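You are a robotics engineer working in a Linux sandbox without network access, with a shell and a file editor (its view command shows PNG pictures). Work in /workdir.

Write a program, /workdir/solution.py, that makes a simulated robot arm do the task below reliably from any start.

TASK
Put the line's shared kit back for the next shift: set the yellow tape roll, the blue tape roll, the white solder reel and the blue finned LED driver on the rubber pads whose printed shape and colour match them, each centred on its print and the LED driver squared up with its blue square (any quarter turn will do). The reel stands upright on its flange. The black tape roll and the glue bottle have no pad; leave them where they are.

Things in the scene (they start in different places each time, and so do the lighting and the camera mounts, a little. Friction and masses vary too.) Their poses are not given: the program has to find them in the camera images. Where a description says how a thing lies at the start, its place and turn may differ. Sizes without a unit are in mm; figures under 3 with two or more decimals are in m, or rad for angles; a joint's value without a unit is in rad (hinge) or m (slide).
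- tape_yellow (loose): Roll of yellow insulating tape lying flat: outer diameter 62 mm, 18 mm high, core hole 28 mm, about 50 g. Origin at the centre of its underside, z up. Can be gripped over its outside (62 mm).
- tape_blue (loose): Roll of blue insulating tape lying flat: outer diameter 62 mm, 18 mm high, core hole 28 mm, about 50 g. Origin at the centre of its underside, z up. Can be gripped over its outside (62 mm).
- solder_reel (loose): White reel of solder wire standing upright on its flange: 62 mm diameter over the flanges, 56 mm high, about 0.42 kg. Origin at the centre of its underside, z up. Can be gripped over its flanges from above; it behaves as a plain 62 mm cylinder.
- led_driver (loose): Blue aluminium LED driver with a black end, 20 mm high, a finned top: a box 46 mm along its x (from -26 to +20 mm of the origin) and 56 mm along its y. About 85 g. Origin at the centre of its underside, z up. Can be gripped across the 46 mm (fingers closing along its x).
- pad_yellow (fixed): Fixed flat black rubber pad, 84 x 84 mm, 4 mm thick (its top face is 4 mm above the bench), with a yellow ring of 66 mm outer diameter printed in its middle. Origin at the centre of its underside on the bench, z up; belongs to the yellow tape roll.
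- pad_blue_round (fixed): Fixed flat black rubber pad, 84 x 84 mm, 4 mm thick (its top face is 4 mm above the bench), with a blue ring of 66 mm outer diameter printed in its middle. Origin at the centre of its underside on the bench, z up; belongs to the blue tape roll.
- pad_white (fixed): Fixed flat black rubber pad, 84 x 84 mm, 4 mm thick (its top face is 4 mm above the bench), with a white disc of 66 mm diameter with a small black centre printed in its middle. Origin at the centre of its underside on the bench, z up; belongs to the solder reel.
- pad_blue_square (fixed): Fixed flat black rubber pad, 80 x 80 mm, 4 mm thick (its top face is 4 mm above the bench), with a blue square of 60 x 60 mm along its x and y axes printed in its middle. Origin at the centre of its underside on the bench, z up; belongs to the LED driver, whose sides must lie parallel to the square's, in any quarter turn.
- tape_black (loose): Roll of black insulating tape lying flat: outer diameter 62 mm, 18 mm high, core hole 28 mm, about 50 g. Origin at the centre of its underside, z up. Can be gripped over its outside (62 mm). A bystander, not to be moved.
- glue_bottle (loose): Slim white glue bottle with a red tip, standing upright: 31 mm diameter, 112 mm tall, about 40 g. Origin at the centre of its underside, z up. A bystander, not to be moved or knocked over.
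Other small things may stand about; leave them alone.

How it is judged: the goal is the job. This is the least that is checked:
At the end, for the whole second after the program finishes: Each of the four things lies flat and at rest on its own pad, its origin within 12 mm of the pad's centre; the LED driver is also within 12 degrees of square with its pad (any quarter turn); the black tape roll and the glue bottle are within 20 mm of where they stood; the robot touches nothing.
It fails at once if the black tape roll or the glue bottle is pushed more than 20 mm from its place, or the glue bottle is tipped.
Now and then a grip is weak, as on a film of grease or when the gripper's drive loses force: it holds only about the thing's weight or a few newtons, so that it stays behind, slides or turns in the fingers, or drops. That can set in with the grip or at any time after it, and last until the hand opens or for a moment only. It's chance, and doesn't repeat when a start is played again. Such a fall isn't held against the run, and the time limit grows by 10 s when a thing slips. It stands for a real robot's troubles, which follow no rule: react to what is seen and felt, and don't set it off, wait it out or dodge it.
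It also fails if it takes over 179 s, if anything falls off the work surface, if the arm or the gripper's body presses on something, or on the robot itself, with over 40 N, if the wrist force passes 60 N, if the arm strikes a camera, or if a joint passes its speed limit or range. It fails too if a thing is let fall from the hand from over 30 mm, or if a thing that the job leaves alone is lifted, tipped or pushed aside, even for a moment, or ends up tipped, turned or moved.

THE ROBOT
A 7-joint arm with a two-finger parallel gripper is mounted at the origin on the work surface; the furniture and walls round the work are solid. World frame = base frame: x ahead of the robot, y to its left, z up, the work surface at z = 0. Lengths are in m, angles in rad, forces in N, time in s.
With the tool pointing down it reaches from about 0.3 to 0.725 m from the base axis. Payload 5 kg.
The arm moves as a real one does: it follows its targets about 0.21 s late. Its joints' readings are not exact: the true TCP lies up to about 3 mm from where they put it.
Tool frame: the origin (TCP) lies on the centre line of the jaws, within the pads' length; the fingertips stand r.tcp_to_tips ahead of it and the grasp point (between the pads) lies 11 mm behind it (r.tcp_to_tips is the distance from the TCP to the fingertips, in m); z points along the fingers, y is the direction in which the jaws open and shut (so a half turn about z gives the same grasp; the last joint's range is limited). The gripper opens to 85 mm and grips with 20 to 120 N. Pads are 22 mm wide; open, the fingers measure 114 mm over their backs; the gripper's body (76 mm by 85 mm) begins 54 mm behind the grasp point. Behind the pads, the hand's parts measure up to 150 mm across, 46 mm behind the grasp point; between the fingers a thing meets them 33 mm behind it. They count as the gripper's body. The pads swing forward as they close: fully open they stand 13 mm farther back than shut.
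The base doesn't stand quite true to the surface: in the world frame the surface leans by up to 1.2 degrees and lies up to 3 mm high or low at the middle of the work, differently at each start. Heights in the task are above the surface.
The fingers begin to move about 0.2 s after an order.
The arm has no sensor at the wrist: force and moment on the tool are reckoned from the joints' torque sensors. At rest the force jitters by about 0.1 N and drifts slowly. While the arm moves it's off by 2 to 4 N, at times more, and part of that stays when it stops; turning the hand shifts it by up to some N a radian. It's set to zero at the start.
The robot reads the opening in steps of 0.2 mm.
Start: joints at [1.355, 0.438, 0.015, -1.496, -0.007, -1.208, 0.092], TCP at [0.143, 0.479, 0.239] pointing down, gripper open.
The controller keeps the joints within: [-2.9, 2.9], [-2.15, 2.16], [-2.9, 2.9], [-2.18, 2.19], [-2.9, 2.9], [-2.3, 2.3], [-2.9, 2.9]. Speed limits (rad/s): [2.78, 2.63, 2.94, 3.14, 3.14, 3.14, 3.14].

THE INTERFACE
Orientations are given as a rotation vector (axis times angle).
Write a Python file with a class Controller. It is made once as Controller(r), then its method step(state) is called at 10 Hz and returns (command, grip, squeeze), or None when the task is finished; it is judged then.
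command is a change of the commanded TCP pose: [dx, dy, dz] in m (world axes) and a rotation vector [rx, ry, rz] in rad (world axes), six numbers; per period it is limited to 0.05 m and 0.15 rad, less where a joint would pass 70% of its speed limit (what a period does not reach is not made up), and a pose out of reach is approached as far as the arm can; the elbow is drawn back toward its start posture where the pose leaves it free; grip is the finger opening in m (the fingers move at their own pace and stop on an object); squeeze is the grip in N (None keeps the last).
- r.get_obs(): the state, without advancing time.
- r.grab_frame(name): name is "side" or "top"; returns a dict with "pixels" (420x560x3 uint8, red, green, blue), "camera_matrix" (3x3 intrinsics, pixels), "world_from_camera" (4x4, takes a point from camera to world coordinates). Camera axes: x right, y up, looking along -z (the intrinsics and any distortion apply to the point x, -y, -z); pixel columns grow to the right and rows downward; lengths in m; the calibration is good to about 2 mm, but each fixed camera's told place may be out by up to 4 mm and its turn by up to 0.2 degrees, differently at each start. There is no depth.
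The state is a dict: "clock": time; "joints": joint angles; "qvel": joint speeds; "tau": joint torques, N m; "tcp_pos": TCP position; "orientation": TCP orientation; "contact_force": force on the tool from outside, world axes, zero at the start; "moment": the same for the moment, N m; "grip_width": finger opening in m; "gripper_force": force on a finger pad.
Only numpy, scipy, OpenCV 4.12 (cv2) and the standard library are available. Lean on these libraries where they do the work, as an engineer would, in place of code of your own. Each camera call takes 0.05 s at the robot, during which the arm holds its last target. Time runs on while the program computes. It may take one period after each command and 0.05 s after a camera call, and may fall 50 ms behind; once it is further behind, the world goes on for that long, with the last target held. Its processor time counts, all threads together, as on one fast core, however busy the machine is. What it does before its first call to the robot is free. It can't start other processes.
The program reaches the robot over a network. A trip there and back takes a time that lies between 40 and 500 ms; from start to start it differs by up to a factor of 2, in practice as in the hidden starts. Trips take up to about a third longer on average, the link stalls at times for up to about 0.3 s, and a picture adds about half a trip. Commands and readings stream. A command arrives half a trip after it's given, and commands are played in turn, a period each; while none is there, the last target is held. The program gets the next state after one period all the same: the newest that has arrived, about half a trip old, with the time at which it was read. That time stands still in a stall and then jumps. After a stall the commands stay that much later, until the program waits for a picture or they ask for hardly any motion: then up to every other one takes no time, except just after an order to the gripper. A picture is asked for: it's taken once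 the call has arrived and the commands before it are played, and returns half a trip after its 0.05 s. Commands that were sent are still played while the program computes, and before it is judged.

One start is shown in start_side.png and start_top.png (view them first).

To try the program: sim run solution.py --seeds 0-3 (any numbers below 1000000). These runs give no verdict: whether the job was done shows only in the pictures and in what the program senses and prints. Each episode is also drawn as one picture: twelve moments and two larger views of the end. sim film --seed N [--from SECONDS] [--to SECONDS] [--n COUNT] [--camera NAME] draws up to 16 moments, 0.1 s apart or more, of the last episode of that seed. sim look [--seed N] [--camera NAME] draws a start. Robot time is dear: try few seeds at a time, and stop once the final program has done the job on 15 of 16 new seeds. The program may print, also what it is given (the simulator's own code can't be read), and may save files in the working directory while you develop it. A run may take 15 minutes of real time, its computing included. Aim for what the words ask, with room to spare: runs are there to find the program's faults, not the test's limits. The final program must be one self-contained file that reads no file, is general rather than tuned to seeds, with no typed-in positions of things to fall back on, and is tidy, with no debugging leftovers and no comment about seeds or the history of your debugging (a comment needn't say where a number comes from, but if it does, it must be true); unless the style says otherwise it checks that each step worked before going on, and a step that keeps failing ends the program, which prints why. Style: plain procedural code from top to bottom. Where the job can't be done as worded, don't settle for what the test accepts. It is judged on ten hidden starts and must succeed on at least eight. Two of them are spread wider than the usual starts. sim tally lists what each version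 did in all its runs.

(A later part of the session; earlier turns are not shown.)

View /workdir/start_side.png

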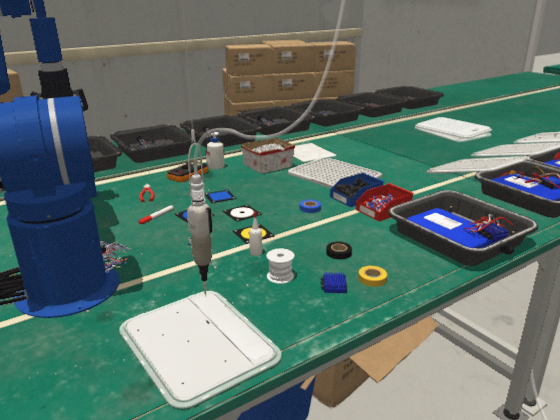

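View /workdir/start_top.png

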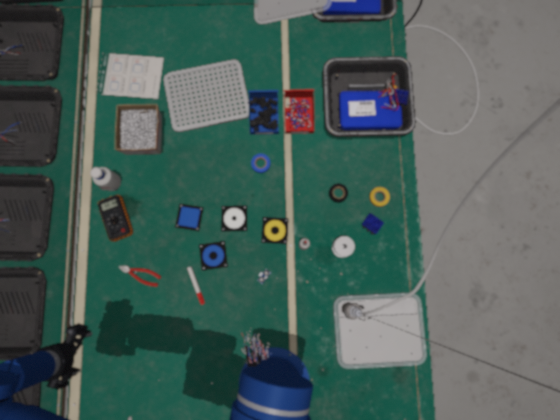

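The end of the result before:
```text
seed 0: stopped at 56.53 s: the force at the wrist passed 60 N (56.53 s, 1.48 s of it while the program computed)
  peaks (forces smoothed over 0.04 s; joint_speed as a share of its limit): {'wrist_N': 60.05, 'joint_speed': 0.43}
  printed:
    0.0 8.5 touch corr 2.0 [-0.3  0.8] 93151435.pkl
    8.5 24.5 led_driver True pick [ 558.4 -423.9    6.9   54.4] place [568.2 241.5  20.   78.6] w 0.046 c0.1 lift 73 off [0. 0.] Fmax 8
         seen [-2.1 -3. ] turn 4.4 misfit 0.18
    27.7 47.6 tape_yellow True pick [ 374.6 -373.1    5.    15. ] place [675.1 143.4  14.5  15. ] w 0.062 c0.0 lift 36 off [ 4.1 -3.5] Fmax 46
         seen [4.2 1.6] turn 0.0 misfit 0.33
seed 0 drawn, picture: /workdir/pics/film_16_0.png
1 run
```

```bash
cd /workdir; cat > dev/lg.py <<'E'
import pickle,numpy as np,sys,glob
np.set_printoptions(precision=1,suppress=True,linewidth=200)
D=pickle.load(open(sorted(glob.glob('dev/runs/*'+sys.argv[1]+'*'))[-1],'rb'))
for i,(p,g,q,s) in enumerate(D['log']):
  if float(sys.argv[2])<=s['clock']<=float(sys.argv[3]): print(round(s['clock'],2),p[:3]*1e3,s['tcp_pos']*1e3,s['contact_force'],round(g*1e3),q,round(s['grip_width']*1e3,1),round(s['gripper_force'],1),' '.join(f'{n}:{r}' for j,n,r in D['ev'] if j==i))
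E
python3 dev/lg.py pkl 31 57
```

View /workdir/pics/film_16_0.png

```text
31.09 [ 393.8 -350.4  154.9] [ 492.5 -139.3  174.3] [ 2.  -1.5  0.2] 85 40 85.0 0.0 
31.19 [ 383.4 -362.8  153.6] [ 479.4 -181.5  171.1] [ 2.5 -2.  -0.9] 85 40 85.0 0.0 
31.29 [ 376.9 -370.5  152.8] [ 464.  -219.8  168.4] [ 0.5 -2.7 -1.2] 85 40 85.0 0.0 
31.39 [ 374.6 -373.1  152.5] [ 447.4 -253.7  165.7] [ 3.8 -2.   0.4] 85 40 85.0 0.0 
31.5 [ 374.6 -373.1  152.5] [ 429.2 -285.3  163.3] [ 1.9 -3.  -0.5] 85 40 85.0 0.0 follow:True settle:in
31.59 [ 374.6 -373.1  152.5] [ 414.3 -307.8  161.5] [ 2.3 -3.4 -0.2] 85 40 85.0 0.0 
31.69 [ 374.6 -373.1  152.5] [ 398.7 -327.4  159.5] [ 3.2 -1.2 -1.3] 85 40 85.0 0.0 
31.79 [ 374.6 -373.1  152.5] [ 385.6 -342.6  158.2] [ 2.7 -3.3  0.9] 85 40 85.0 0.0 
31.9 [ 374.6 -373.1  152.5] [ 375.3 -354.1  157.3] [ 3.9 -3.6  0.3] 85 40 85.0 0.0 
31.99 [ 374.6 -373.1  152.5] [ 370.9 -358.2  155.9] [ 2.8 -2.5 -0.4] 85 40 85.0 0.0 
32.09 [ 374.6 -373.1  152.5] [ 371.  -357.5  153.7] [ 3.  -2.6 -0.7] 85 40 85.0 0.0 
32.19 [ 374.6 -373.1  152.5] [ 371.6 -356.5  152. ] [ 2.8 -2.6 -0.3] 85 40 85.0 0.0 
32.29 [ 374.6 -373.1  152.5] [ 371.  -356.7  151. ] [ 2.6 -2.1 -0.1] 85 40 85.0 0.0 
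32.39 [ 374.6 -373.1  152.5] [ 370.5 -357.3  151.6] [ 3.  -1.5 -0.4] 85 40 85.0 0.0 
32.49 [ 374.6 -373.1  152.5] [ 370.7 -357.9  153.1] [ 1.8 -2.2 -1.7] 85 40 85.0 0.0 
32.59 [ 374.6 -373.1  152.5] [ 371.  -358.2  154.1] [ 3.2 -4.  -0.9] 85 40 85.0 0.0 
32.69 [ 374.6 -373.1  152.5] [ 371.  -358.3  154.3] [ 2.7 -4.1 -0.1] 85 40 85.0 0.0 
32.79 [ 374.6 -373.1  152.5] [ 370.9 -358.3  154.2] [ 2.3 -4.1  0.3] 85 40 85.0 0.0 
32.89 [ 374.6 -373.1  152.5] [ 370.9 -358.3  154.1] [ 1.8 -3.8  0.4] 85 40 85.0 0.0 
32.99 [ 374.6 -373.1  152.5] [ 370.9 -358.3  154.2] [ 1.8 -3.8  0.6] 85 40 85.0 0.0 
33.09 [ 374.6 -373.1  152.5] [ 370.9 -358.4  154.2] [ 2.  -3.5  0.7] 85 40 85.0 0.0 
33.2 [ 374.6 -373.1  152.5] [ 370.9 -358.4  154.3] [ 2.  -3.5  0.8] 85 40 85.0 0.0 
33.3 [ 374.6 -373.1  152.5] [ 370.9 -358.4  154.3] [ 2.1 -3.4  0.7] 85 40 85.0 0.0 
33.39 [ 374.6 -373.1  152.5] [ 370.9 -358.4  154.3] [ 2.2 -3.2  0.8] 85 40 85.0 0.0 
33.5 [ 371.5 -360.7  154. ] [ 370.9 -358.4  154.3] [ 2.2 -3.2  0.7] 85 40 85.0 0.0 follow:in
33.6 [ 372.8 -365.7  153.4] [ 370.9 -358.4  154.3] [ 2.2 -3.3  0.6] 85 40 85.0 0.0 
33.69 [ 374.1 -370.8  152.8] [ 370.9 -358.4  154.3] [ 2.2 -3.2  0.6] 85 40 85.0 0.0 
33.8 [ 374.6 -373.1  152.5] [ 370.9 -358.4  154.3] [ 2.2 -3.2  0.6] 85 40 85.0 0.0 
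33.9 [ 374.6 -373.1  152.5] [ 370.9 -358.4  154.3] [ 2.2 -3.3  0.7] 85 40 85.0 0.0 follow:True
33.99 [ 374.6 -373.1  152.5] [ 371.  -358.7  154.3] [ 2.4 -3.5 -0.6] 85 40 85.0 0.0 
34.09 [ 374.6 -373.1  152.5] [ 370.6 -359.7  154. ] [ 3.2 -2.1 -0.3] 85 40 85.0 0.0 
34.2 [ 374.6 -373.1  152.5] [ 372.6 -364.4  155.6] [ 2.5 -2.2 -1.5] 85 40 85.0 0.0 
34.29 [ 374.6 -373.1  148. ] [ 375.  -369.7  156.6] [ 3.5 -2.2  0.2] 85 40 85.0 0.0 settle:True travel:None follow:in
34.39 [ 374.6 -373.1  135.7] [ 375.2 -372.5  154.7] [ 3.9 -3.1 -1.5] 85 40 85.0 0.0 
34.49 [ 374.6 -373.1  117.9] [ 374.3 -372.8  152.4] [ 2.7 -2.6  0.6] 85 40 85.0 0.0 
34.59 [ 374.6 -373.1   96.9] [ 374.3 -372.8  152. ] [ 2.9 -2.1  0.8] 85 40 85.0 0.0 
34.7 [ 374.6 -373.1   74.7] [ 374.6 -372.8  151.9] [ 2.5 -1.5  1.6] 85 40 85.0 0.0 
34.79 [ 374.6 -373.1   53.7] [ 374.8 -372.9  151.8] [ 3.2 -2.4  1. ] 85 40 85.0 0.0 
34.89 [ 374.6 -373.1   35.9] [ 375.5 -373.5  150.7] [ 3.2 -2.   0.5] 85 40 85.0 0.0 
35.0 [ 374.6 -373.1   23.7] [ 377.2 -375.1  141.2] [ 3.2 -1.8 -0.3] 85 40 85.0 0.0 
35.09 [ 374.6 -373.1   19.1] [ 375.8 -374.1  126.1] [ 3.8 -2.2 -0.6] 85 40 85.0 0.0 
35.19 [ 374.6 -373.1   19.1] [ 375.6 -373.8  107. ] [ 2.9 -2.7  0.1] 85 40 85.0 0.0 follow:True settle:in
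35.29 [ 374.6 -373.1   19.1] [ 375.6 -373.8   86.4] [ 2.7 -2.3 -0.6] 85 40 85.0 0.0 
35.39 [ 374.6 -373.1   19.1] [ 375.2 -373.5   65.6] [ 3.7 -2.7 -0.8] 85 40 85.0 0.0 
35.49 [ 374.6 -373.1   19.1] [ 374.7 -373.    46.9] [ 3.4 -2.8 -0.5] 85 40 85.0 0.0 
35.59 [ 374.6 -373.1   19.1] [ 374.1 -372.6   32.3] [ 2.5 -3.  -0.4] 85 40 85.0 0.0 
35.69 [ 374.6 -373.1   19.1] [ 373.9 -372.4   23.9] [ 2.6 -1.7  0. ] 85 40 85.0 0.0 
35.79 [ 374.6 -373.1   19.1] [ 374.3 -372.8   21.1] [ 1.1 -3.2 -0.1] 85 40 85.0 0.0 
35.89 [ 374.6 -373.1   16.9] [ 374.9 -373.4   20.8] [ 1.3 -3.   0.4] 85 40 85.0 0.0 settle:True follow:in
36.0 [ 374.6 -373.1   12. ] [ 375.1 -373.5   20.4] [ 2.  -2.9  1.4] 85 40 85.0 0.0 
36.09 [ 374.6 -373.1    7.2] [ 375.1 -373.5   20.2] [ 2.5 -2.9  1.6] 85 40 85.0 0.0 
36.2 [ 374.6 -373.1    5. ] [ 375.  -373.4   20. ] [ 3.3 -2.7  1.4] 85 40 85.0 0.0 
36.29 [ 374.6 -373.1    5. ] [ 375.  -373.4   19.8] [ 3.1 -2.2  0.5] 85 40 85.0 0.0 follow:True settle:in
36.39 [ 374.6 -373.1    5. ] [ 375.  -373.4   19.3] [ 2.5 -2.9  0.3] 85 40 85.0 0.0 
36.49 [ 374.6 -373.1    5. ] [ 375.  -373.4   17.3] [ 2.5 -1.8 -1. ] 85 40 85.0 0.0 
36.59 [ 374.6 -373.1    5. ] [ 374.9 -373.3   13.7] [ 2.6 -2.3  0.2] 85 40 85.0 0.0 
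36.7 [ 374.6 -373.1    5. ] [ 374.4 -372.9    9. ] [ 2.4 -2.2  0.5] 85 40 85.0 0.0 
36.79 [ 374.6 -373.1    5. ] [ 374.1 -372.6    6.1] [ 3.  -2.8 -0.1] 0 40 85.0 0.0 settle:True
36.89 [ 374.6 -373.1    5. ] [ 374.2 -372.7    5. ] [ 4.5 -2.1  0.6] 0 40 85.0 0.0 
36.99 [ 374.6 -373.1    5. ] [ 374.4 -373.     4.9] [ 4.  -2.3 -0.2] 0 40 85.0 0.0 
37.09 [ 374.6 -373.1    5. ] [ 374.5 -373.     4.8] [ 3.9 -2.3 -0.2] 0 40 85.0 0.0 
37.19 [ 374.6 -373.1    5. ] [ 374.5 -373.     4.7] [ 4.1 -2.8  0.2] 0 40 85.0 0.0 
37.29 [ 374.6 -373.1    5. ] [ 374.5 -373.     4.6] [ 3.9 -3.1  0.3] 0 40 85.0 0.0 
37.39 [ 374.6 -373.1    5. ] [ 374.4 -372.9    4.5] [ 3.9 -3.5  0.3] 0 40 79.4 0.0 
37.49 [ 374.6 -373.1    5. ] [ 374.4 -372.9    4.5] [ 4.2 -3.6  0.4] 0 40 65.8 0.0 
37.59 [ 374.6 -373.1    8.8] [ 374.4 -373.2    4.6] [ 6.1  1.9 35.4] 0 40 60.2 37.6 pick_up:True carry_and_set_down:in follow:in
37.7 [ 374.6 -373.1   17.8] [ 374.4 -373.1    4.6] [ 5.9  1.9 34.9] 0 40 60.2 37.5 
37.78 [ 374.6 -373.1   28.6] [ 374.5 -373.1    4.6] [ 5.9  1.7 35. ] 0 40 60.2 37.5 
37.89 [ 374.6 -373.1   37.6] [ 374.5 -373.2    4.6] [-0.2  3.2 40.8] 0 40 60.2 37.9 
37.99 [ 374.6 -373.1   41.4] [ 374.5 -373.3    4.6] [ 1.3  5.7 45.6] 0 40 60.2 38.4 
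38.09 [ 374.6 -373.1   41.4] [ 374.9 -373.6    5.2] [ 2.7 -3.1 -2.1] 0 40 59.9 43.2 follow:True settle:in
38.19 [ 374.6 -373.1   41.4] [ 373.9 -372.4    9.5] [ 3.6 -3.7 -1.3] 0 40 59.9 43.1 
38.29 [ 374.6 -373.1   41.4] [ 372.7 -371.2   19. ] [ 1.8 -2.2 -1.7] 0 40 59.9 43.2 
38.39 [ 374.6 -373.1   41.4] [ 372.7 -371.2   29.8] [ 2.  -2.1 -0.5] 0 40 59.9 43.2 
38.5 [ 376.  -372.6   41.4] [ 374.  -372.8   38.1] [ 2.7 -1.5 -1.3] 0 40 59.9 43.2 settle:True follow:in
38.59 [ 380.1 -371.    41.4] [ 374.6 -373.4   40.5] [ 2.7 -2.9 -1.2] 0 40 59.9 43.2 
38.68 [ 386.8 -368.5   41.5] [ 374.4 -372.9   40.6] [ 3.  -1.2 -1.6] 0 40 59.9 43.2 
38.8 [ 395.8 -365.    41.7] [ 374.6 -372.6   40.7] [ 3.3 -2.5 -2.1] 0 40 59.9 43.2 
38.89 [ 406.5 -359.7   41.8] [ 375.2 -373.1   41.2] [ 3.8 -2.6 -1.7] 0 40 59.9 43.2 
38.99 [ 419. -353.   42.] [ 377.3 -373.9   42.4] [ 1.8 -1.3 -0.7] 0 40 59.9 43.1 
39.09 [ 432.2 -343.5   42.2] [ 383.4 -372.8   44.4] [ 2.3 -0.3 -0.7] 0 40 59.9 43.1 
39.2 [ 445.8 -331.6   42.5] [ 393.8 -368.7   45.6] [ 2.4 -2.9 -2. ] 0 40 59.9 43.2 
39.29 [ 459.  -316.8   42.8] [ 403.3 -363.1   44.5] [ 3.2 -3.1 -1.1] 0 40 59.9 43.2 
39.39 [ 470.8 -299.2   43.2] [ 414.4 -355.8   42.8] [ 3.4 -2.9  0. ] 0 40 59.9 43.2 
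39.49 [ 480.9 -278.9   43.5] [ 426.7 -347.    42. ] [ 2.6 -1.8 -0.9] 0 40 59.9 43.2 
39.59 [ 488.9 -256.4   43.9] [ 439.8 -336.2   42.2] [ 2.5 -3.1 -0.6] 0 40 59.9 43.2 
39.69 [ 494.7 -232.2   44.3] [ 453.  -322.8   42.5] [ 3.5 -3.1 -0.9] 0 40 59.9 43.2 
39.79 [ 498.8 -206.8   44.7] [ 465.2 -306.7   42.7] [ 3.  -1.7 -0.5] 0 40 59.9 43.2 
39.89 [ 501.5 -180.5   45. ] [ 477.  -288.1   42.7] [ 2.8 -3.7 -0.3] 0 40 59.9 43.2 
39.99 [ 503.3 -153.6   45.4] [ 486.5 -266.3   41.6] [ 4.3 -2.1 -1.1] 0 40 59.9 43.2 
40.09 [ 504.5 -126.4   45.8] [ 492.1 -240.8   39.4] [ 2.2 -3.9 -1. ] 0 40 59.9 43.2 
40.19 [505.6 -99.   46.2] [ 497.8 -213.9   39.1] [ 3.2 -2.3 -1.3] 0 40 59.9 43.2 
40.3 [507.1 -71.6  46.6] [ 501.9 -186.2   40.2] [ 2.3 -1.2 -2.1] 0 40 59.9 43.2 
40.39 [509.4 -44.4  47. ] [ 503.9 -162.3   40.9] [ 1.8 -3.  -0.8] 0 40 59.9 43.2 
40.49 [512.9 -17.7  47.4] [ 505.4 -135.5   41.4] [ 1.7 -3.  -1. ] 0 40 59.9 43.2 
40.59 [518.3   8.1  47.8] [ 506.6 -108.1   41.9] [ 3.1 -3.5 -1.1] 0 40 59.9 43.2 
40.69 [526.   32.7  48.2] [507.9 -80.8  42.5] [ 1.9 -1.4 -1.3] 0 40 59.9 43.2 
40.8 [536.1  55.3  48.6] [509.9 -51.5  43. ] [ 2.3 -0.7 -0.3] 0 40 59.9 43.2 
40.89 [548.8  75.6  49. ] [511.7 -27.   43.2] [ 3.4 -2.7 -0.7] 0 40 59.9 43.2 
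40.99 [563.6  92.7  49.3] [515.8  -1.4  44.5] [ 1.7 -2.8 -1.5] 0 40 59.9 43.2 
41.1 [579.8 106.5  49.6] [525.   24.6  48.4] [ 3.  -3.4 -1.4] 0 40 59.9 43.2 
41.2 [596.6 117.2  49.9] [534.4  45.5  50. ] [ 1.6 -2.6 -0.4] 0 40 59.9 43.2 
41.29 [612.8 125.1  50.2] [544.5  64.2  50.1] [ 2.6 -3.7 -1. ] 0 40 59.9 43.2 
41.39 [627.9 131.1  50.4] [557.7  83.7  50.1] [ 1.8 -2.2 -0.5] 0 40 59.9 43.2 
41.5 [641.4 135.6  50.5] [574.  101.   50.3] [ 2.3 -1.6 -2.1] 0 40 59.9 43.2 
41.59 [653.  138.6  50.7] [588.6 112.4  50.5] [ 4.3 -3.3 -1.7] 0 40 59.9 43.2 
41.69 [662.4 140.6  50.8] [604.5 122.2  50.7] [ 2.4 -1.  -0.7] 0 40 59.9 43.2 
41.79 [669.3 142.1  50.9] [619.4 131.2  50.7] [ 2.7 -3.1 -0.8] 0 40 59.9 43.2 
41.89 [673.6 143.1  50.9] [632.8 139.1  50.6] [ 3.2 -1.1 -2. ] 0 40 59.9 43.2 
41.99 [675.1 143.4  50.9] [644.9 144.   50.6] [ 3.3 -2.7 -1.3] 0 40 59.9 43.2 
42.09 [675.1 143.4  50.9] [655.2 146.6  50.5] [ 4.1 -2.8 -1.2] 0 40 59.9 43.2 follow:True settle:in
42.19 [675.1 143.4  50.9] [663.2 148.4  50.4] [ 3.9 -2.5 -1.6] 0 40 59.9 43.2 
42.29 [675.1 143.4  50.9] [668.7 149.5  50.1] [ 2.3 -3.2 -1.4] 0 40 59.9 43.2 
42.39 [675.1 143.4  50.9] [671.7 148.4  50. ] [ 3.  -1.8 -0.8] 0 40 59.9 43.2 
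42.5 [675.1 143.4  48.3] [673.4 145.7  50.6] [ 3.1 -3.1 -0.2] 0 20 59.9 43.2 settle:True follow:in
42.59 [675.1 143.4  42.5] [674.3 144.1  51.2] [ 2.9 -3.2 -0.8] 0 20 59.9 43.2 
42.69 [675.1 143.4  36.7] [674.8 143.5  51.3] [ 3.9 -2.5 -1.8] 0 20 59.9 43.2 
42.79 [675.1 143.4  34. ] [675.  143.5  51.3] [ 3.9 -1.9 -1.3] 0 20 59.9 43.2 
42.89 [675.1 143.4  34. ] [674.7 143.3  49.9] [ 3.3 -2.5 -1.3] 0 20 59.9 43.2 follow:True settle:in
42.98 [675.1 143.4  34. ] [674.7 143.   46.7] [ 2.7 -1.8 -1.1] 0 20 59.9 43.2 
43.09 [675.1 143.4  34. ] [676.4 143.3  41.4] [ 2.7 -3.  -0. ] 0 20 59.9 43.2 
43.19 [675.1 143.4  34. ] [675.  143.1  36.4] [ 2.6 -1.1 -1.5] 0 20 59.9 43.2 
43.3 [675.1 143.4  33.6] [674.6 143.2  34.5] [ 3.4 -1.3 -0.6] 0 20 59.9 43.2 settle:True creep_down:in
43.4 [675.1 143.4  33.2] [675.  143.3  34.2] [ 3.1 -1.3 -1.2] 0 20 59.9 43.2 
43.49 [675.1 143.4  32.8] [675.  143.3  33.8] [ 2.6 -1.4 -1.2] 0 20 59.9 43.2 
43.59 [675.1 143.4  32.4] [674.9 143.3  33.5] [ 2.3 -1.6 -1.1] 0 20 59.9 43.2 
43.69 [675.1 143.4  32. ] [674.9 143.3  33.2] [ 1.9 -1.7 -0.6] 0 20 59.9 43.2 
43.79 [675.1 143.4  31.6] [674.9 143.3  33. ] [ 2.2 -1.7 -0.8] 0 20 59.9 43.2 
43.88 [675.1 143.4  31.2] [675.  143.3  32.8] [ 2.4 -1.9 -1.1] 0 20 59.9 43.2 
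43.88 [675.1 143.4  31.2] [675.  143.3  32.8] [ 2.4 -1.9 -1.1] 0 20 59.9 43.2 
44.09 [675.1 143.4  30.8] [675.1 143.4  32.3] [ 2.8 -3.1 -1.4] 0 20 59.9 43.2 
44.2 [675.1 143.4  30.5] [675.2 143.4  32.1] [ 2.9 -2.8 -1.4] 0 20 59.9 43.2 
44.3 [675.1 143.4  30.4] [675.3 143.4  31.9] [ 2.6 -2.8 -1.6] 0 20 59.9 43.2 
44.39 [675.1 143.4  30.2] [675.3 143.4  31.8] [ 2.2 -3.1 -1.6] 0 20 59.9 43.2 
44.49 [675.1 143.4  30.1] [675.3 143.4  31.6] [ 2.6 -2.9 -2. ] 0 20 59.9 43.2 
44.59 [675.1 143.4  29.9] [675.4 143.4  31.5] [ 2.3 -2.8 -1.2] 0 20 59.9 43.2 
44.69 [675.1 143.4  29.7] [675.4 143.4  31.3] [ 2.  -2.5 -1.3] 0 20 59.9 43.2 
44.79 [675.1 143.4  29.6] [675.4 143.4  31.2] [ 2.1 -2.8 -1.4] 0 20 59.9 43.2 
44.89 [675.1 143.4  29.5] [675.4 143.4  31. ] [ 2.5 -2.9 -0.9] 0 20 59.9 43.2 
44.99 [675.1 143.4  29.1] [675.1 143.4  30.2] [ 3.  -3.3 -1.6] 0 20 59.9 43.2 
45.09 [675.1 143.4  28.7] [674.9 143.3  29.5] [ 2.8 -3.7 -2.3] 0 20 59.9 43.2 
45.19 [675.1 143.4  28.3] [674.9 143.3  29.3] [ 2.9 -4.  -2. ] 0 20 59.9 43.2 
45.29 [675.1 143.4  27.9] [674.9 143.4  29.2] [ 2.8 -3.6 -2.1] 0 20 59.9 43.2 
45.35 [675.1 143.4  27.6] [675.  143.3  29.1] [ 2.6 -3.6 -2. ] 0 20 59.9 43.2 
45.49 [675.1 143.4  27.4] [675.1 143.4  29. ] [ 2.5 -4.  -1.9] 0 20 59.9 43.2 
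45.6 [675.1 143.4  27.3] [675.2 143.4  28.8] [ 2.5 -3.9 -1.8] 0 20 59.9 43.2 
45.7 [675.1 143.4  27.2] [675.3 143.4  28.7] [ 2.6 -3.4 -1.4] 0 20 59.9 43.2 
45.8 [675.1 143.4  26.8] [675.3 143.4  28.2] [ 2.5 -3.6 -1. ] 0 20 59.9 43.2 
45.89 [675.1 143.4  26.4] [675.  143.4  27.4] [ 2.6 -2.1 -0.9] 0 20 59.9 43.2 
45.99 [675.1 143.4  26. ] [674.9 143.3  27. ] [ 2.9 -1.9 -1.9] 0 20 59.9 43.2 
46.09 [675.1 143.4  25.1] [674.9 143.4  26.9] [ 3.  -2.1 -1.1] 0 20 59.9 43.2 creep_down:False follow:in
46.19 [675.1 143.4  23. ] [675.  143.3  26.8] [ 2.6 -2.5 -1.2] 0 20 59.9 43.2 
46.29 [675.1 143.4  20.2] [675.1 143.4  26.7] [ 2.9 -2.4 -1.4] 0 20 59.9 43.2 
46.39 [675.1 143.4  17.5] [675.3 143.4  26.6] [ 2.4 -2.8 -1.2] 0 20 59.9 43.2 
46.49 [675.1 143.4  15.4] [675.4 143.4  26. ] [ 2.3 -2.4 -1.5] 0 20 59.9 43.2 
46.59 [675.1 143.4  14.5] [675.2 143.4  24.1] [ 4.3 -2.8  0.1] 0 20 59.9 43.2 
46.69 [675.1 143.4  14.5] [675.  143.4  21.7] [ 3.3 -3.3 -1.1] 0 20 59.9 43.2 follow:True settle:in
46.8 [675.1 143.4  14.5] [674.9 143.4  18.9] [ 4.5 -2.6 -0. ] 0 20 59.9 43.2 
46.89 [675.1 143.4  14.5] [674.9 143.3  16.8] [ 3.2 -2.5 -0.5] 0 20 59.9 43.2 
46.99 [675.1 143.4  14.5] [674.8 143.3  15.3] [ 3.  -2.1 -1.3] 85 20 59.9 43.2 settle:True carry_and_set_down:True open_jaws:in
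47.09 [675.1 143.4  14.5] [674.9 143.2  14.7] [ 2.8 -1.3 -1.3] 85 20 59.9 43.2 
47.2 [675.1 143.4  14.5] [675.1 143.1  14.7] [ 2.6 -1.  -0.8] 85 20 59.9 43.2 
47.28 [675.1 143.4  14.5] [675.2 143.   14.7] [ 2.4 -0.9 -0.5] 85 20 59.9 43.2 
47.4 [675.1 143.4  14.5] [675.1 143.2  14.6] [ 2.5 -1.9  0. ] 85 20 63.5 0.0 
47.49 [675.1 143.4  14.5] [675.1 143.8  14.5] [ 2.9 -2.7 -0.7] 85 20 76.1 0.0 
47.59 [675.1 143.4  18.5] [675.  143.9  14.5] [ 3.2 -2.4 -1. ] 85 20 85.0 0.0 open_jaws:None travel:in follow:in
47.69 [675.1 143.4  29.5] [675.  143.8  14.5] [ 2.8 -2.8 -0.4] 85 20 85.0 0.0 
47.79 [675.1 143.4  45.5] [675.  143.6  14.4] [ 2.7 -3.  -0.9] 85 20 85.0 0.0 
47.89 [675.1 143.4  65.1] [675.  143.5  14.4] [ 3.1 -2.8 -0.3] 85 20 85.0 0.0 
47.99 [675.1 143.4  86.3] [675.  143.4  14.4] [ 3.6 -2.6 -0.8] 85 20 85.0 0.0 
48.09 [675.1 143.4 107.6] [672.5 142.4  16.6] [ 1.  -3.8 -2. ] 85 20 85.0 0.0 
48.19 [675.1 143.4 127.1] [670.2 141.8  27.8] [ 2.  -2.7 -1.4] 85 20 85.0 0.0 
48.29 [675.1 143.4 143.2] [673.1 142.   48.7] [ 3.4 -3.  -0.9] 85 20 85.0 0.0 
48.39 [675.1 143.4 154.1] [675.6 142.   71.2] [ 4.2 -2.  -1.2] 85 20 85.0 0.0 
48.49 [675.1 143.4 158.1] [675.8 141.9  91.8] [ 2.9 -2.  -0.8] 85 20 85.0 0.0 
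48.59 [673.  147.2 158.6] [675.8 142.2 111.5] [ 3.2 -1.6 -1.5] 85 20 85.0 0.0 follow:True follow:in
48.69 [667.1 158.3 159.9] [675.9 142.9 129.3] [ 3.4 -1.8  0.7] 85 20 85.0 0.0 
48.79 [657.7 175.9 162. ] [675.9 143.7 143.4] [ 1.9 -3.3 -0.1] 85 20 85.0 0.0 
48.89 [644.  198.5 164.9] [675.7 144.4 152.1] [ 3.2 -2.  -0.7] 85 20 85.0 0.0 
48.99 [626.4 225.2 168.3] [674.8 144.6 155.6] [ 2.9 -2.4 -1. ] 85 20 85.0 0.0 
49.09 [604.6 254.8 172.4] [673.2 148.6 158.9] [ 2.9 -5.1  0.1] 85 20 85.0 0.0 
49.19 [578.6 285.9 176.9] [663.2 161.  160.5] [ 2.  -3.5 -0. ] 85 20 85.0 0.0 
49.29 [548.5 317.5 181.9] [651.3 183.5 162.4] [ 3.1 -3.6  0.3] 85 20 85.0 0.0 
49.39 [514.6 348.2 187.2] [636.3 209.5 165.8] [ 2.6 -2.5  0.5] 85 20 85.0 0.0 
49.49 [477.4 377.  192.7] [617.7 237.7 169.6] [ 2.7 -2.2 -0.8] 85 20 85.0 0.0 
49.6 [437.6 402.8 198.4] [593.  269.3 174.2] [ 2.8 -2.2 -1.2] 85 20 85.0 0.0 
49.7 [396.3 425.2 204.2] [565.8 299.8 178.9] [ 3.6 -0.9 -0.6] 85 20 85.0 0.0 
49.79 [354.4 443.5 209.9] [537.5 328.  183.7] [ 1.8 -0.5 -1.6] 85 20 85.0 0.0 
49.89 [313.2 457.5 215.5] [503.3 357.1 189.2] [ 2.5 -0.  -0.7] 85 20 85.0 0.0 
49.99 [273.9 467.7 220.8] [466.5 383.3 194.9] [ 3.5  0.  -1.1] 85 20 85.0 0.0 
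50.09 [237.9 474.2 225.7] [427.9 406.2 200.8] [ 2.7  0.1 -1.6] 85 20 85.0 0.0 
50.19 [206.2 477.7 230. ] [387.6 426.7 206.7] [ 1.4  1.  -0.6] 85 20 85.0 0.0 
50.29 [179.9 479.  233.6] [346.  444.4 212.4] [0.4 1.3 0.2] 85 20 85.0 0.0 
50.39 [160.1 479.  236.4] [305.6 457.7 218. ] [-0.7  1.  -1.4] 85 20 85.0 0.0 
50.49 [147.6 478.8 238.2] [267.6 467.  223.2] [-0.5  0.7 -1. ] 85 20 85.0 0.0 
50.59 [143.2 478.7 238.8] [233.1 472.9 228. ] [-1.3  0.3 -0.7] 85 20 85.0 0.0 
50.7 [143.2 478.7 238.8] [200.9 476.2 232.5] [-1.8 -0.3  1. ] 85 20 85.0 0.0 follow:True settle:in
50.73 [143.2 478.7 238.8] [192.3 476.7 233.8] [-0.4  1.4 -0.5] 85 20 85.0 0.0 
50.89 [143.2 478.7 238.8] [160.5 477.8 238.3] [-0.9  0.9 -0.7] 85 20 85.0 0.0 
51.0 [143.2 478.7 238.8] [147.4 479.6 239.6] [-0.8  1.  -1.1] 85 40 85.0 0.0 settle:True travel:None pick_up:in travel:in follow:in
51.43 [147.6 477.1 238.1] [143.9 476.4 239.3] [-0.8  1.2 -0.9] 85 40 85.0 0.0 follow:True follow:in
51.53 [160.3 472.6 236.3] [142.9 476.7 239.3] [ 0.1  1.5 -0.2] 85 40 85.0 0.0 
51.63 [180.1 465.  233.4] [142.7 477.9 239.9] [0.1 0.6 0.1] 85 40 85.0 0.0 
51.74 [205.6 453.8 229.6] [144.4 477.7 239.3] [-0.3 -0.9 -1.6] 85 40 85.0 0.0 
51.83 [235.3 438.3 225. ] [148.7 476.7 238. ] [-1.   0.3 -1.1] 85 40 85.0 0.0 
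51.93 [267.8 418.3 219.8] [158.6 473.1 236. ] [-1.   0.1 -1.1] 85 40 85.0 0.0 
52.03 [301.6 393.7 214.1] [177.7 466.  233.3] [-2.1  1.  -0.4] 85 40 85.0 0.0 
52.13 [334.9 364.6 208. ] [203.5 454.7 229.6] [-1.6  0.4  0.1] 85 40 85.0 0.0 
52.23 [366.5 331.3 201.7] [232.4 439.8 225.2] [-1.7  1.7 -1.8] 85 40 85.0 0.0 
52.33 [395.3 295.  195.3] [262.6 421.7 220.4] [ 0.2  1.6 -0.5] 85 40 85.0 0.0 
52.43 [420.2 256.5 188.9] [294.5 399.5 215.2] [ 0.1  1.  -0.7] 85 40 85.0 0.0 
52.53 [440.9 217.3 182.8] [327.5 372.4 209.6] [ 0.4  0.1 -0.7] 85 40 85.0 0.0 
52.63 [456.8 178.7 177. ] [359.7 340.9 203.8] [ 2.1  0.1 -0.8] 85 40 85.0 0.0 
52.73 [468.6 142.5 171.7] [389.6 306.1 198. ] [ 2.7 -0.5  0.2] 85 40 85.0 0.0 
52.83 [476.7 110.  167.1] [416.3 268.8 192.3] [ 1.9 -0.3 -0.4] 85 40 85.0 0.0 
52.93 [481.6  82.5 163.2] [438.9 230.4 186.8] [ 2.2 -0.3 -1. ] 85 40 85.0 0.0 
53.04 [484.3  61.5 160.2] [457.8 188.6 180.6] [ 1.3 -1.3 -1. ] 85 40 85.0 0.0 
53.14 [485.6  48.1 158.4] [470.3 151.7 175.2] [ 3.  -1.1  0.2] 85 40 85.0 0.0 
53.23 [486.1  43.5 157.7] [478.4 121.1 170.8] [ 3.8 -0.9 -1.6] 85 40 85.0 0.0 
53.33 [486.1  43.5 157.7] [484.1  92.2 166.8] [ 2.  -1.8 -0.7] 85 40 85.0 0.0 follow:True settle:in
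53.43 [486.1  43.5 157.7] [487.4  69.4 163.6] [ 3.7 -2.7  0.9] 85 40 85.0 0.0 
53.53 [486.1  43.5 157.7] [488.9  54.  161.4] [ 4.1 -3.7 -0.9] 85 40 85.0 0.0 
53.62 [486.1  43.5 153.1] [488.1  46.3 159.9] [ 2.8 -2.4 -0.7] 85 40 85.0 0.0 settle:True travel:None follow:in
53.73 [486.1  43.5 140.9] [486.6  42.4 158.6] [ 1.7 -3.7 -0.8] 85 40 85.0 0.0 
53.83 [486.1  43.5 123.1] [485.9  42.7 157.4] [ 1.8 -3.4 -0.4] 85 40 85.0 0.0 
53.93 [486.1  43.5 102.1] [486.2  44.4 155.7] [ 3.1 -3.3 -0.1] 85 40 85.0 0.0 
54.03 [486.1  43.5  79.9] [487.4  45.1 152.5] [ 2.3 -2.   1.6] 85 40 85.0 0.0 
54.13 [486.1  43.5  58.9] [488.1  44.4 143.3] [ 2.5 -3.5  0.6] 85 40 85.0 0.0 
54.23 [486.1  43.5  41.1] [487.9  43.6 127.2] [ 2.9 -2.8  0.8] 85 40 85.0 0.0 
54.33 [486.1  43.5  28.8] [487.8  42.9 107.6] [ 2.3 -2.5 -0. ] 85 40 85.0 0.0 
54.43 [486.1  43.5  24.3] [487.6  42.3  86.7] [ 3.6 -2.  -0.2] 85 40 85.0 0.0 
54.53 [486.1  43.5  24.3] [487.3  41.9  66.4] [ 3.6 -2.2 -0.9] 85 40 85.0 0.0 follow:True settle:in
54.63 [486.1  43.5  24.3] [486.5  42.   48.5] [ 3.3 -2.3 -0.5] 85 40 85.0 0.0 
54.73 [486.1  43.5  24.3] [485.6  42.1  35.3] [ 2.7 -2.1 -0.8] 85 40 85.0 0.0 
54.84 [486.1  43.5  24.3] [485.4  42.5  28. ] [ 3.2 -2.3 -0.7] 85 40 85.0 0.0 
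54.93 [486.1  43.5  24.3] [486.1  43.   26.3] [ 1.4 -1.3 -0.7] 85 40 85.0 0.0 
55.03 [486.1  43.5  22.1] [486.6  43.5  25.9] [ 2.6 -2.4 -1.2] 85 40 85.0 0.0 settle:True follow:in
55.13 [486.1  43.5  17.2] [486.6  44.   25.4] [ 2.5 -2.8 -1.1] 85 40 85.0 0.0 
55.23 [486.1  43.5  12.4] [486.3  44.5  25. ] [ 2.7 -2.2 -1.2] 85 40 85.0 0.0 
55.33 [486.1  43.5  10.2] [486.6  44.1  24.5] [ 3.4 -1.5  0.1] 85 40 85.0 0.0 
55.43 [486.1  43.5  10.2] [486.8  43.9  22.3] [ 3.7 -1.7 -1.1] 85 40 85.0 0.0 follow:True settle:in
55.53 [486.1  43.5  10.2] [486.4  43.7  18.1] [ 3.  -3.4  0.5] 85 40 85.0 0.0 
55.63 [486.1  43.5  10.2] [485.7  43.5  13.6] [ 3.3 -3.7 -0.1] 85 40 85.0 0.0 
55.73 [486.1  43.5  10.2] [485.3  43.4  10.9] [ 2.5 -3.8  0. ] 0 40 85.0 0.0 settle:True
55.83 [486.1  43.5  10.2] [485.6  43.4  10.2] [ 2.7 -3.  -0.8] 0 40 85.0 0.0 
55.92 [486.1  43.5  10.2] [485.8  43.4  10. ] [ 2.4 -2.9 -0.9] 0 40 85.0 0.0 
56.03 [486.1  43.5  10.2] [485.8  43.4   9.8] [ 2.8 -2.9 -0.7] 0 40 85.0 0.0 
56.13 [486.1  43.5  10.2] [485.7  43.4   9.6] [ 2.7 -3.3 -1.4] 0 40 76.1 0.0 
56.23 [486.1  43.5  10.2] [485.6  43.4   9.4] [ 2.2 -3.4 -1.7] 0 40 62.2 0.2 
56.33 [486.1  43.5  13.5] [485.7  43.3   9.5] [-4.8  2.1 47.2] 0 40 60.1 36.7 pick_up:True carry_and_set_down:in follow:in
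56.43 [486.1  43.5  21.4] [485.8  43.3   9.5] [-8.6  2.3 54.3] 0 40 60.1 37.4
```

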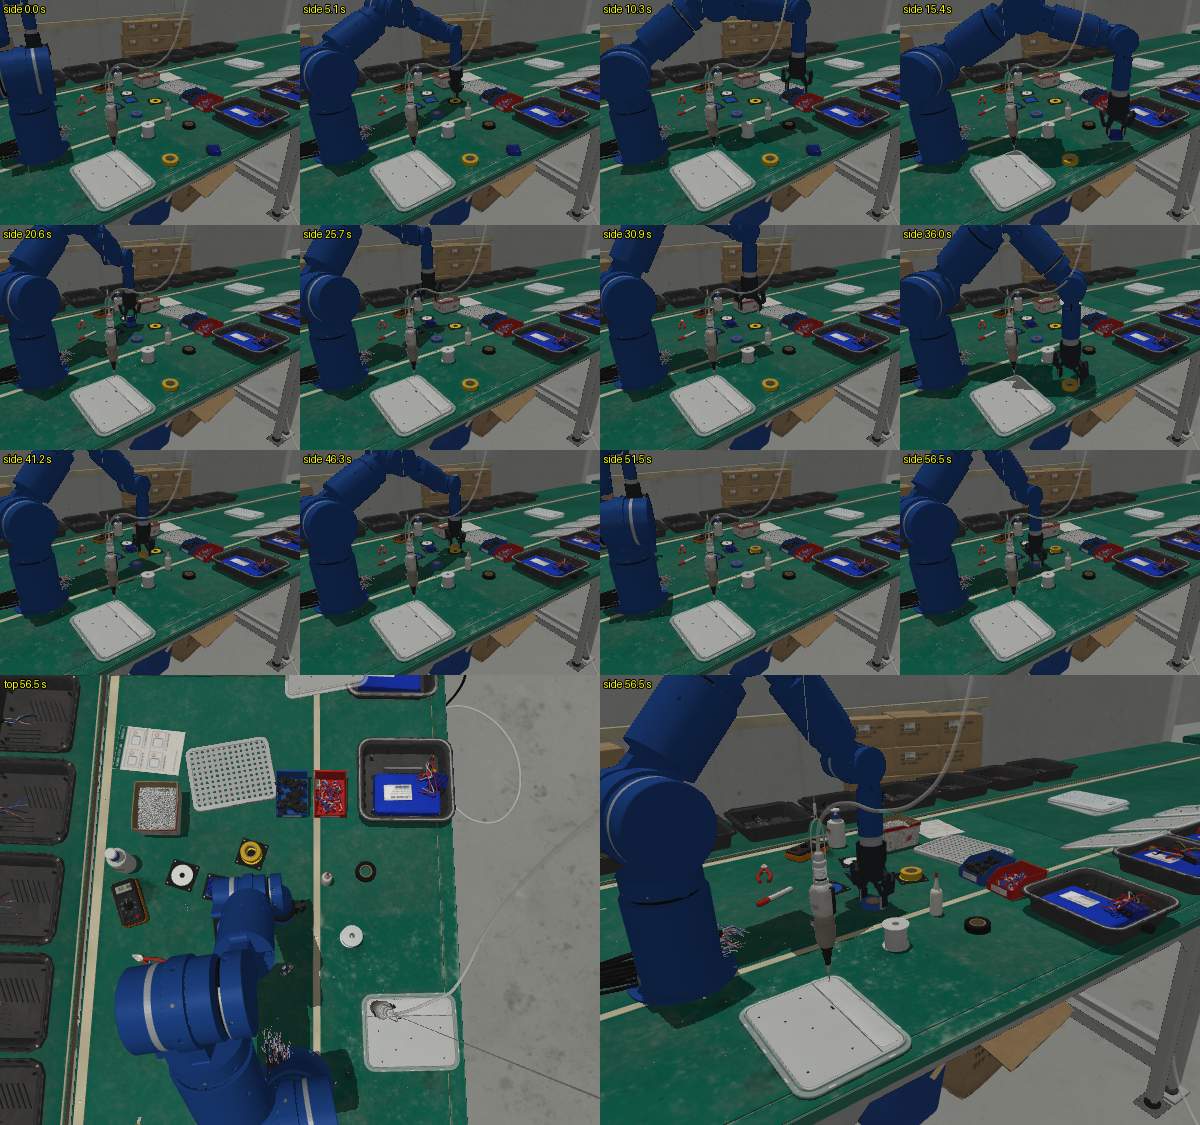

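```bash
cd /workdir; cat > dev/vw.py <<'E'
import sys,glob,pickle; sys.path.insert(0,'/workdir')
import numpy as np,cv2, solution as S
from types import SimpleNamespace as N
np.set_printoptions(precision=1,suppress=True,linewidth=200)
def tile(v,n,p,c,k=6):
    uv=S.project(v,c[:2],c[2]+0.01).astype(int); w=(slice(uv[1]-20,uv[1]+20),slice(uv[0]-20,uv[0]+20))
    im=cv2.resize(v.pixels[w],None,fx=k,fy=k,interpolation=cv2.INTER_CUBIC)
    for o,z0,z1,_,_ in S.MODELS[n].prisms[:3 if 'pad' not in n else 2] if p is not None else []:
        q=S.project(v,p[:2]+S.turned(o*1e-3,p[3]),p[2]+z1*1e-3)
        cv2.polylines(im,[(((q-uv+20+.5)*k-.5)*16).astype(np.int32)],True,(255,0,255),1,cv2.LINE_AA,4)
    return im[:,:,::-1]
rows=[]
for key in sys.argv[1:]:
  D=pickle.load(open(sorted(glob.glob('dev/runs/*'+key+'*'))[-1],'rb'))
  V=[N(**v) for c,v in D['views']]
  for i,n,sc in D['scenes']:
    sc=N(**sc); p=S.find_again(sc,V[i],n); pad=sc.pads[S.PAD_OF[n]]
    c=p if p is not None else pad
    print(n,sc.things[n]*[1e3,1e3,1e3,57.3],c*[1e3,1e3,1e3,57.3],pad*[1e3,1e3,1e3,57.3])
    rows.append(np.vstack([tile(V[0],S.PAD_OF[n],pad,pad),tile(V[i],n,None,c),tile(V[i],n,p,c)]))
cv2.imwrite('dev/m.png',np.hstack(rows))
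E
python3 dev/vw.py pkl; python3 dev/lg.py pkl 12.5 15.5;python3 dev/lg.py pkl 23 25
```

View /workdir/dev/m.png

```text
led_driver [571.2 240.9   5.  348.6] [571.9 237.7   9.  351.7] [571.2 240.9   5.   78.6]
tape_yellow [679.2 139.9   3.    0. ] [683.4 141.5   7.    0. ] [679.2 139.9   3.   73.1]
12.5 [ 558.4 -423.9   22.9] [ 557.9 -423.3   25.8] [ 3.   0.2 -0.3] 74 40 73.9 0.0 
12.6 [ 558.4 -423.9   22.9] [ 558.7 -423.7   25.2] [ 2.   0.6 -0.3] 74 40 73.9 0.0 
12.7 [ 558.4 -423.9   22.9] [ 558.9 -423.9   25.2] [ 1.5  0.5 -0.6] 74 40 73.9 0.0 
12.8 [ 558.4 -423.9   21.3] [ 558.8 -423.7   24.8] [ 2.5  1.  -0.9] 74 40 73.9 0.0 settle:True follow:in
12.9 [ 558.4 -423.9   17.3] [ 558.3 -423.3   23.7] [ 1.2 -0.7 -0.4] 74 40 73.9 0.0 
13.01 [ 558.4 -423.9   12.5] [ 557.8 -422.9   22.8] [ 2.  -0.8  0.1] 74 40 73.9 0.0 
13.1 [ 558.4 -423.9    8.5] [ 557.6 -422.7   22.4] [ 1.9 -0.3  0.1] 74 40 73.9 0.0 
13.21 [ 558.4 -423.9    6.9] [ 557.7 -422.7   21.6] [ 1.4 -0.9 -0.1] 74 40 73.9 0.0 
13.3 [ 558.4 -423.9    6.9] [ 557.8 -422.9   19.6] [ 0.3 -1.6 -0.4] 74 40 73.9 0.0 follow:True settle:in
13.4 [ 558.4 -423.9    6.9] [ 557.9 -423.    15.9] [-1.3  0.5 -0.2] 74 40 73.9 0.0 
13.49 [ 558.4 -423.9    6.9] [ 557.8 -423.    12. ] [-0.4  0.5 -0.3] 74 40 73.9 0.0 
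13.61 [ 558.4 -423.9    6.9] [ 557.7 -422.8    8.3] [ 1.3 -0.8 -0.3] 74 40 73.9 0.0 
13.7 [ 558.4 -423.9    6.9] [ 557.7 -422.8    7.2] [ 0.9 -1.2 -1.1] 0 40 73.9 0.0 settle:True
13.8 [ 558.4 -423.9    6.9] [ 558.4 -423.4    7.5] [ 1.9 -0.3 -0.4] 0 40 73.9 0.0 
13.9 [ 558.4 -423.9    6.9] [ 558.7 -423.7    7.8] [0.6 0.8 0.1] 0 40 73.9 0.0 
14.0 [ 558.4 -423.9    6.9] [ 558.7 -423.7    7.9] [0.5 0.8 0.1] 0 40 73.9 0.0 
14.1 [ 558.4 -423.9    6.9] [ 558.8 -423.8    8.1] [ 0.3  0.7 -0.1] 0 40 72.6 0.0 
14.21 [ 558.4 -423.9    6.9] [ 558.7 -423.7    7.7] [ 0.3  0.5 -0.2] 0 40 57.4 0.0 
14.3 [ 558.4 -423.9   10.9] [ 558.6 -423.7    7.4] [ 0.4 -1.1  7.9] 0 40 45.0 40.2 pick_up:True carry_and_set_down:in follow:in
14.4 [ 558.4 -423.9   21.3] [ 558.8 -423.7    7.5] [ 0.3 -0.8 -0.5] 0 40 45.0 40.8 
14.51 [ 558.4 -423.9   35.6] [ 558.7 -423.6    7.5] [ 0.5 -0.9  1. ] 0 40 45.0 41.1 
14.6 [ 558.4 -423.9   51.1] [ 558.6 -423.6    7.5] [ 0.3 -1.3 -0.2] 0 40 45.0 41.0 
14.71 [ 558.4 -423.9   65.3] [ 559.  -423.5    7.7] [-0.3 -0.4 -1.9] 0 40 45.0 39.8 
14.8 [ 558.4 -423.9   75.7] [ 558.1 -422.7    9.5] [ 1.1 -0.8 -2.1] 0 40 45.2 31.9 
14.9 [ 558.4 -423.9   79.8] [ 556.4 -422.3   19. ] [ 0.6  0.1 -2.8] 0 40 45.2 31.6 
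15.01 [ 558.4 -423.9   79.8] [ 557.  -424.5   38. ] [ 1.2  0.4 -1.4] 0 40 45.2 31.6 follow:True settle:in
15.1 [ 558.4 -423.9   79.8] [ 557.5 -426.5   54.7] [ 0.3  0.4 -1.3] 0 40 45.2 31.6 
15.2 [ 558.4 -423.9   79.8] [ 557.4 -427.5   68.6] [ 1.1 -1.   0.3] 0 40 45.2 31.6 
15.3 [ 558.4 -423.9   79.8] [ 558.4 -426.    76. ] [ 1.4 -1.3 -1.2] 0 40 45.2 31.6 
15.4 [ 558.4 -422.5   79.8] [ 558.8 -424.3   78.3] [ 0.2 -0.5 -2.5] 0 40 45.2 31.6 settle:True follow:in
23.01 [568.2 241.5  20. ] [569.1 242.2  28. ] [-1.8 -0.7  0.2] 0 20 45.2 31.6 follow:True settle:in
23.1 [568.2 241.5  20. ] [569.3 242.2  25.7] [-0.8 -0.6 -0.7] 0 20 45.2 31.6 
23.2 [568.2 241.5  20. ] [569.5 242.3  23.5] [-2.9  1.7 -1.7] 0 20 45.2 31.6 
23.31 [568.2 241.5  20. ] [569.5 242.4  22. ] [-1.4  1.4 -1.5] 0 20 45.2 31.6 
23.41 [568.2 241.5  20. ] [569.6 242.4  21.5] [-1.4  1.  -1.6] 0 20 45.2 31.6 
23.5 [568.2 241.5  20. ] [569.7 242.4  21.5] [-1.5  1.2 -1.3] 0 20 45.2 31.6 
23.6 [568.2 241.5  20. ] [569.7 242.4  21.4] [-1.2  0.7 -1.4] 0 20 45.2 31.6 
23.69 [568.2 241.5  20. ] [569.6 242.4  21.4] [-2.   0.2 -0.5] 0 20 45.2 31.6 
23.8 [568.2 241.5  20. ] [568.8 242.   20.9] [-1.4  0.3 -1.7] 0 20 45.2 31.6 
23.9 [568.2 241.5  20. ] [568.5 241.9  20.6] [-1.   0.4 -2.2] 74 20 45.2 31.6 settle:True carry_and_set_down:True open_jaws:in
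24.0 [568.2 241.5  20. ] [568.4 241.8  20.5] [-1.3  0.4 -2.7] 74 20 45.2 31.6 
24.1 [568.2 241.5  20. ] [568.3 241.8  20.5] [-0.7  0.3 -2.9] 74 20 45.2 31.6 
24.2 [568.2 241.5  20. ] [568.3 241.8  20.4] [-0.6  0.1 -2.6] 74 20 45.2 31.6 
24.3 [568.2 241.5  20. ] [568.2 241.7  20.4] [-0.6 -0.2 -1.6] 74 20 46.7 0.0 
24.4 [568.2 241.5  20. ] [568.1 241.7  20.4] [-0.4 -0.5 -1. ] 74 20 60.9 0.0 
24.51 [568.2 241.5  23.9] [568.1 241.7  20.4] [-0.8 -0.1 -1. ] 74 20 73.8 0.0 open_jaws:None travel:in follow:in
24.6 [568.2 241.5  34.6] [568.  241.7  20.3] [-0.8  0.4 -0.7] 74 20 73.9 0.0 
24.69 [568.2 241.5  50.3] [567.9 241.6  20.3] [-1.3  0.6 -0.5] 74 20 73.9 0.0 
24.81 [568.2 241.5  69.3] [567.9 241.6  20.2] [-1.8  0.7 -0.5] 74 20 73.9 0.0 
24.9 [568.2 241.5  90. ] [567.8 241.8  20.2] [-2.1  0.4 -0.5] 74 20 73.9 0.0 
25.0 [568.2 241.5 110.7] [564.9 240.4  22. ] [-0.4 -0.1 -2.1] 74 20 73.9 0.0
```

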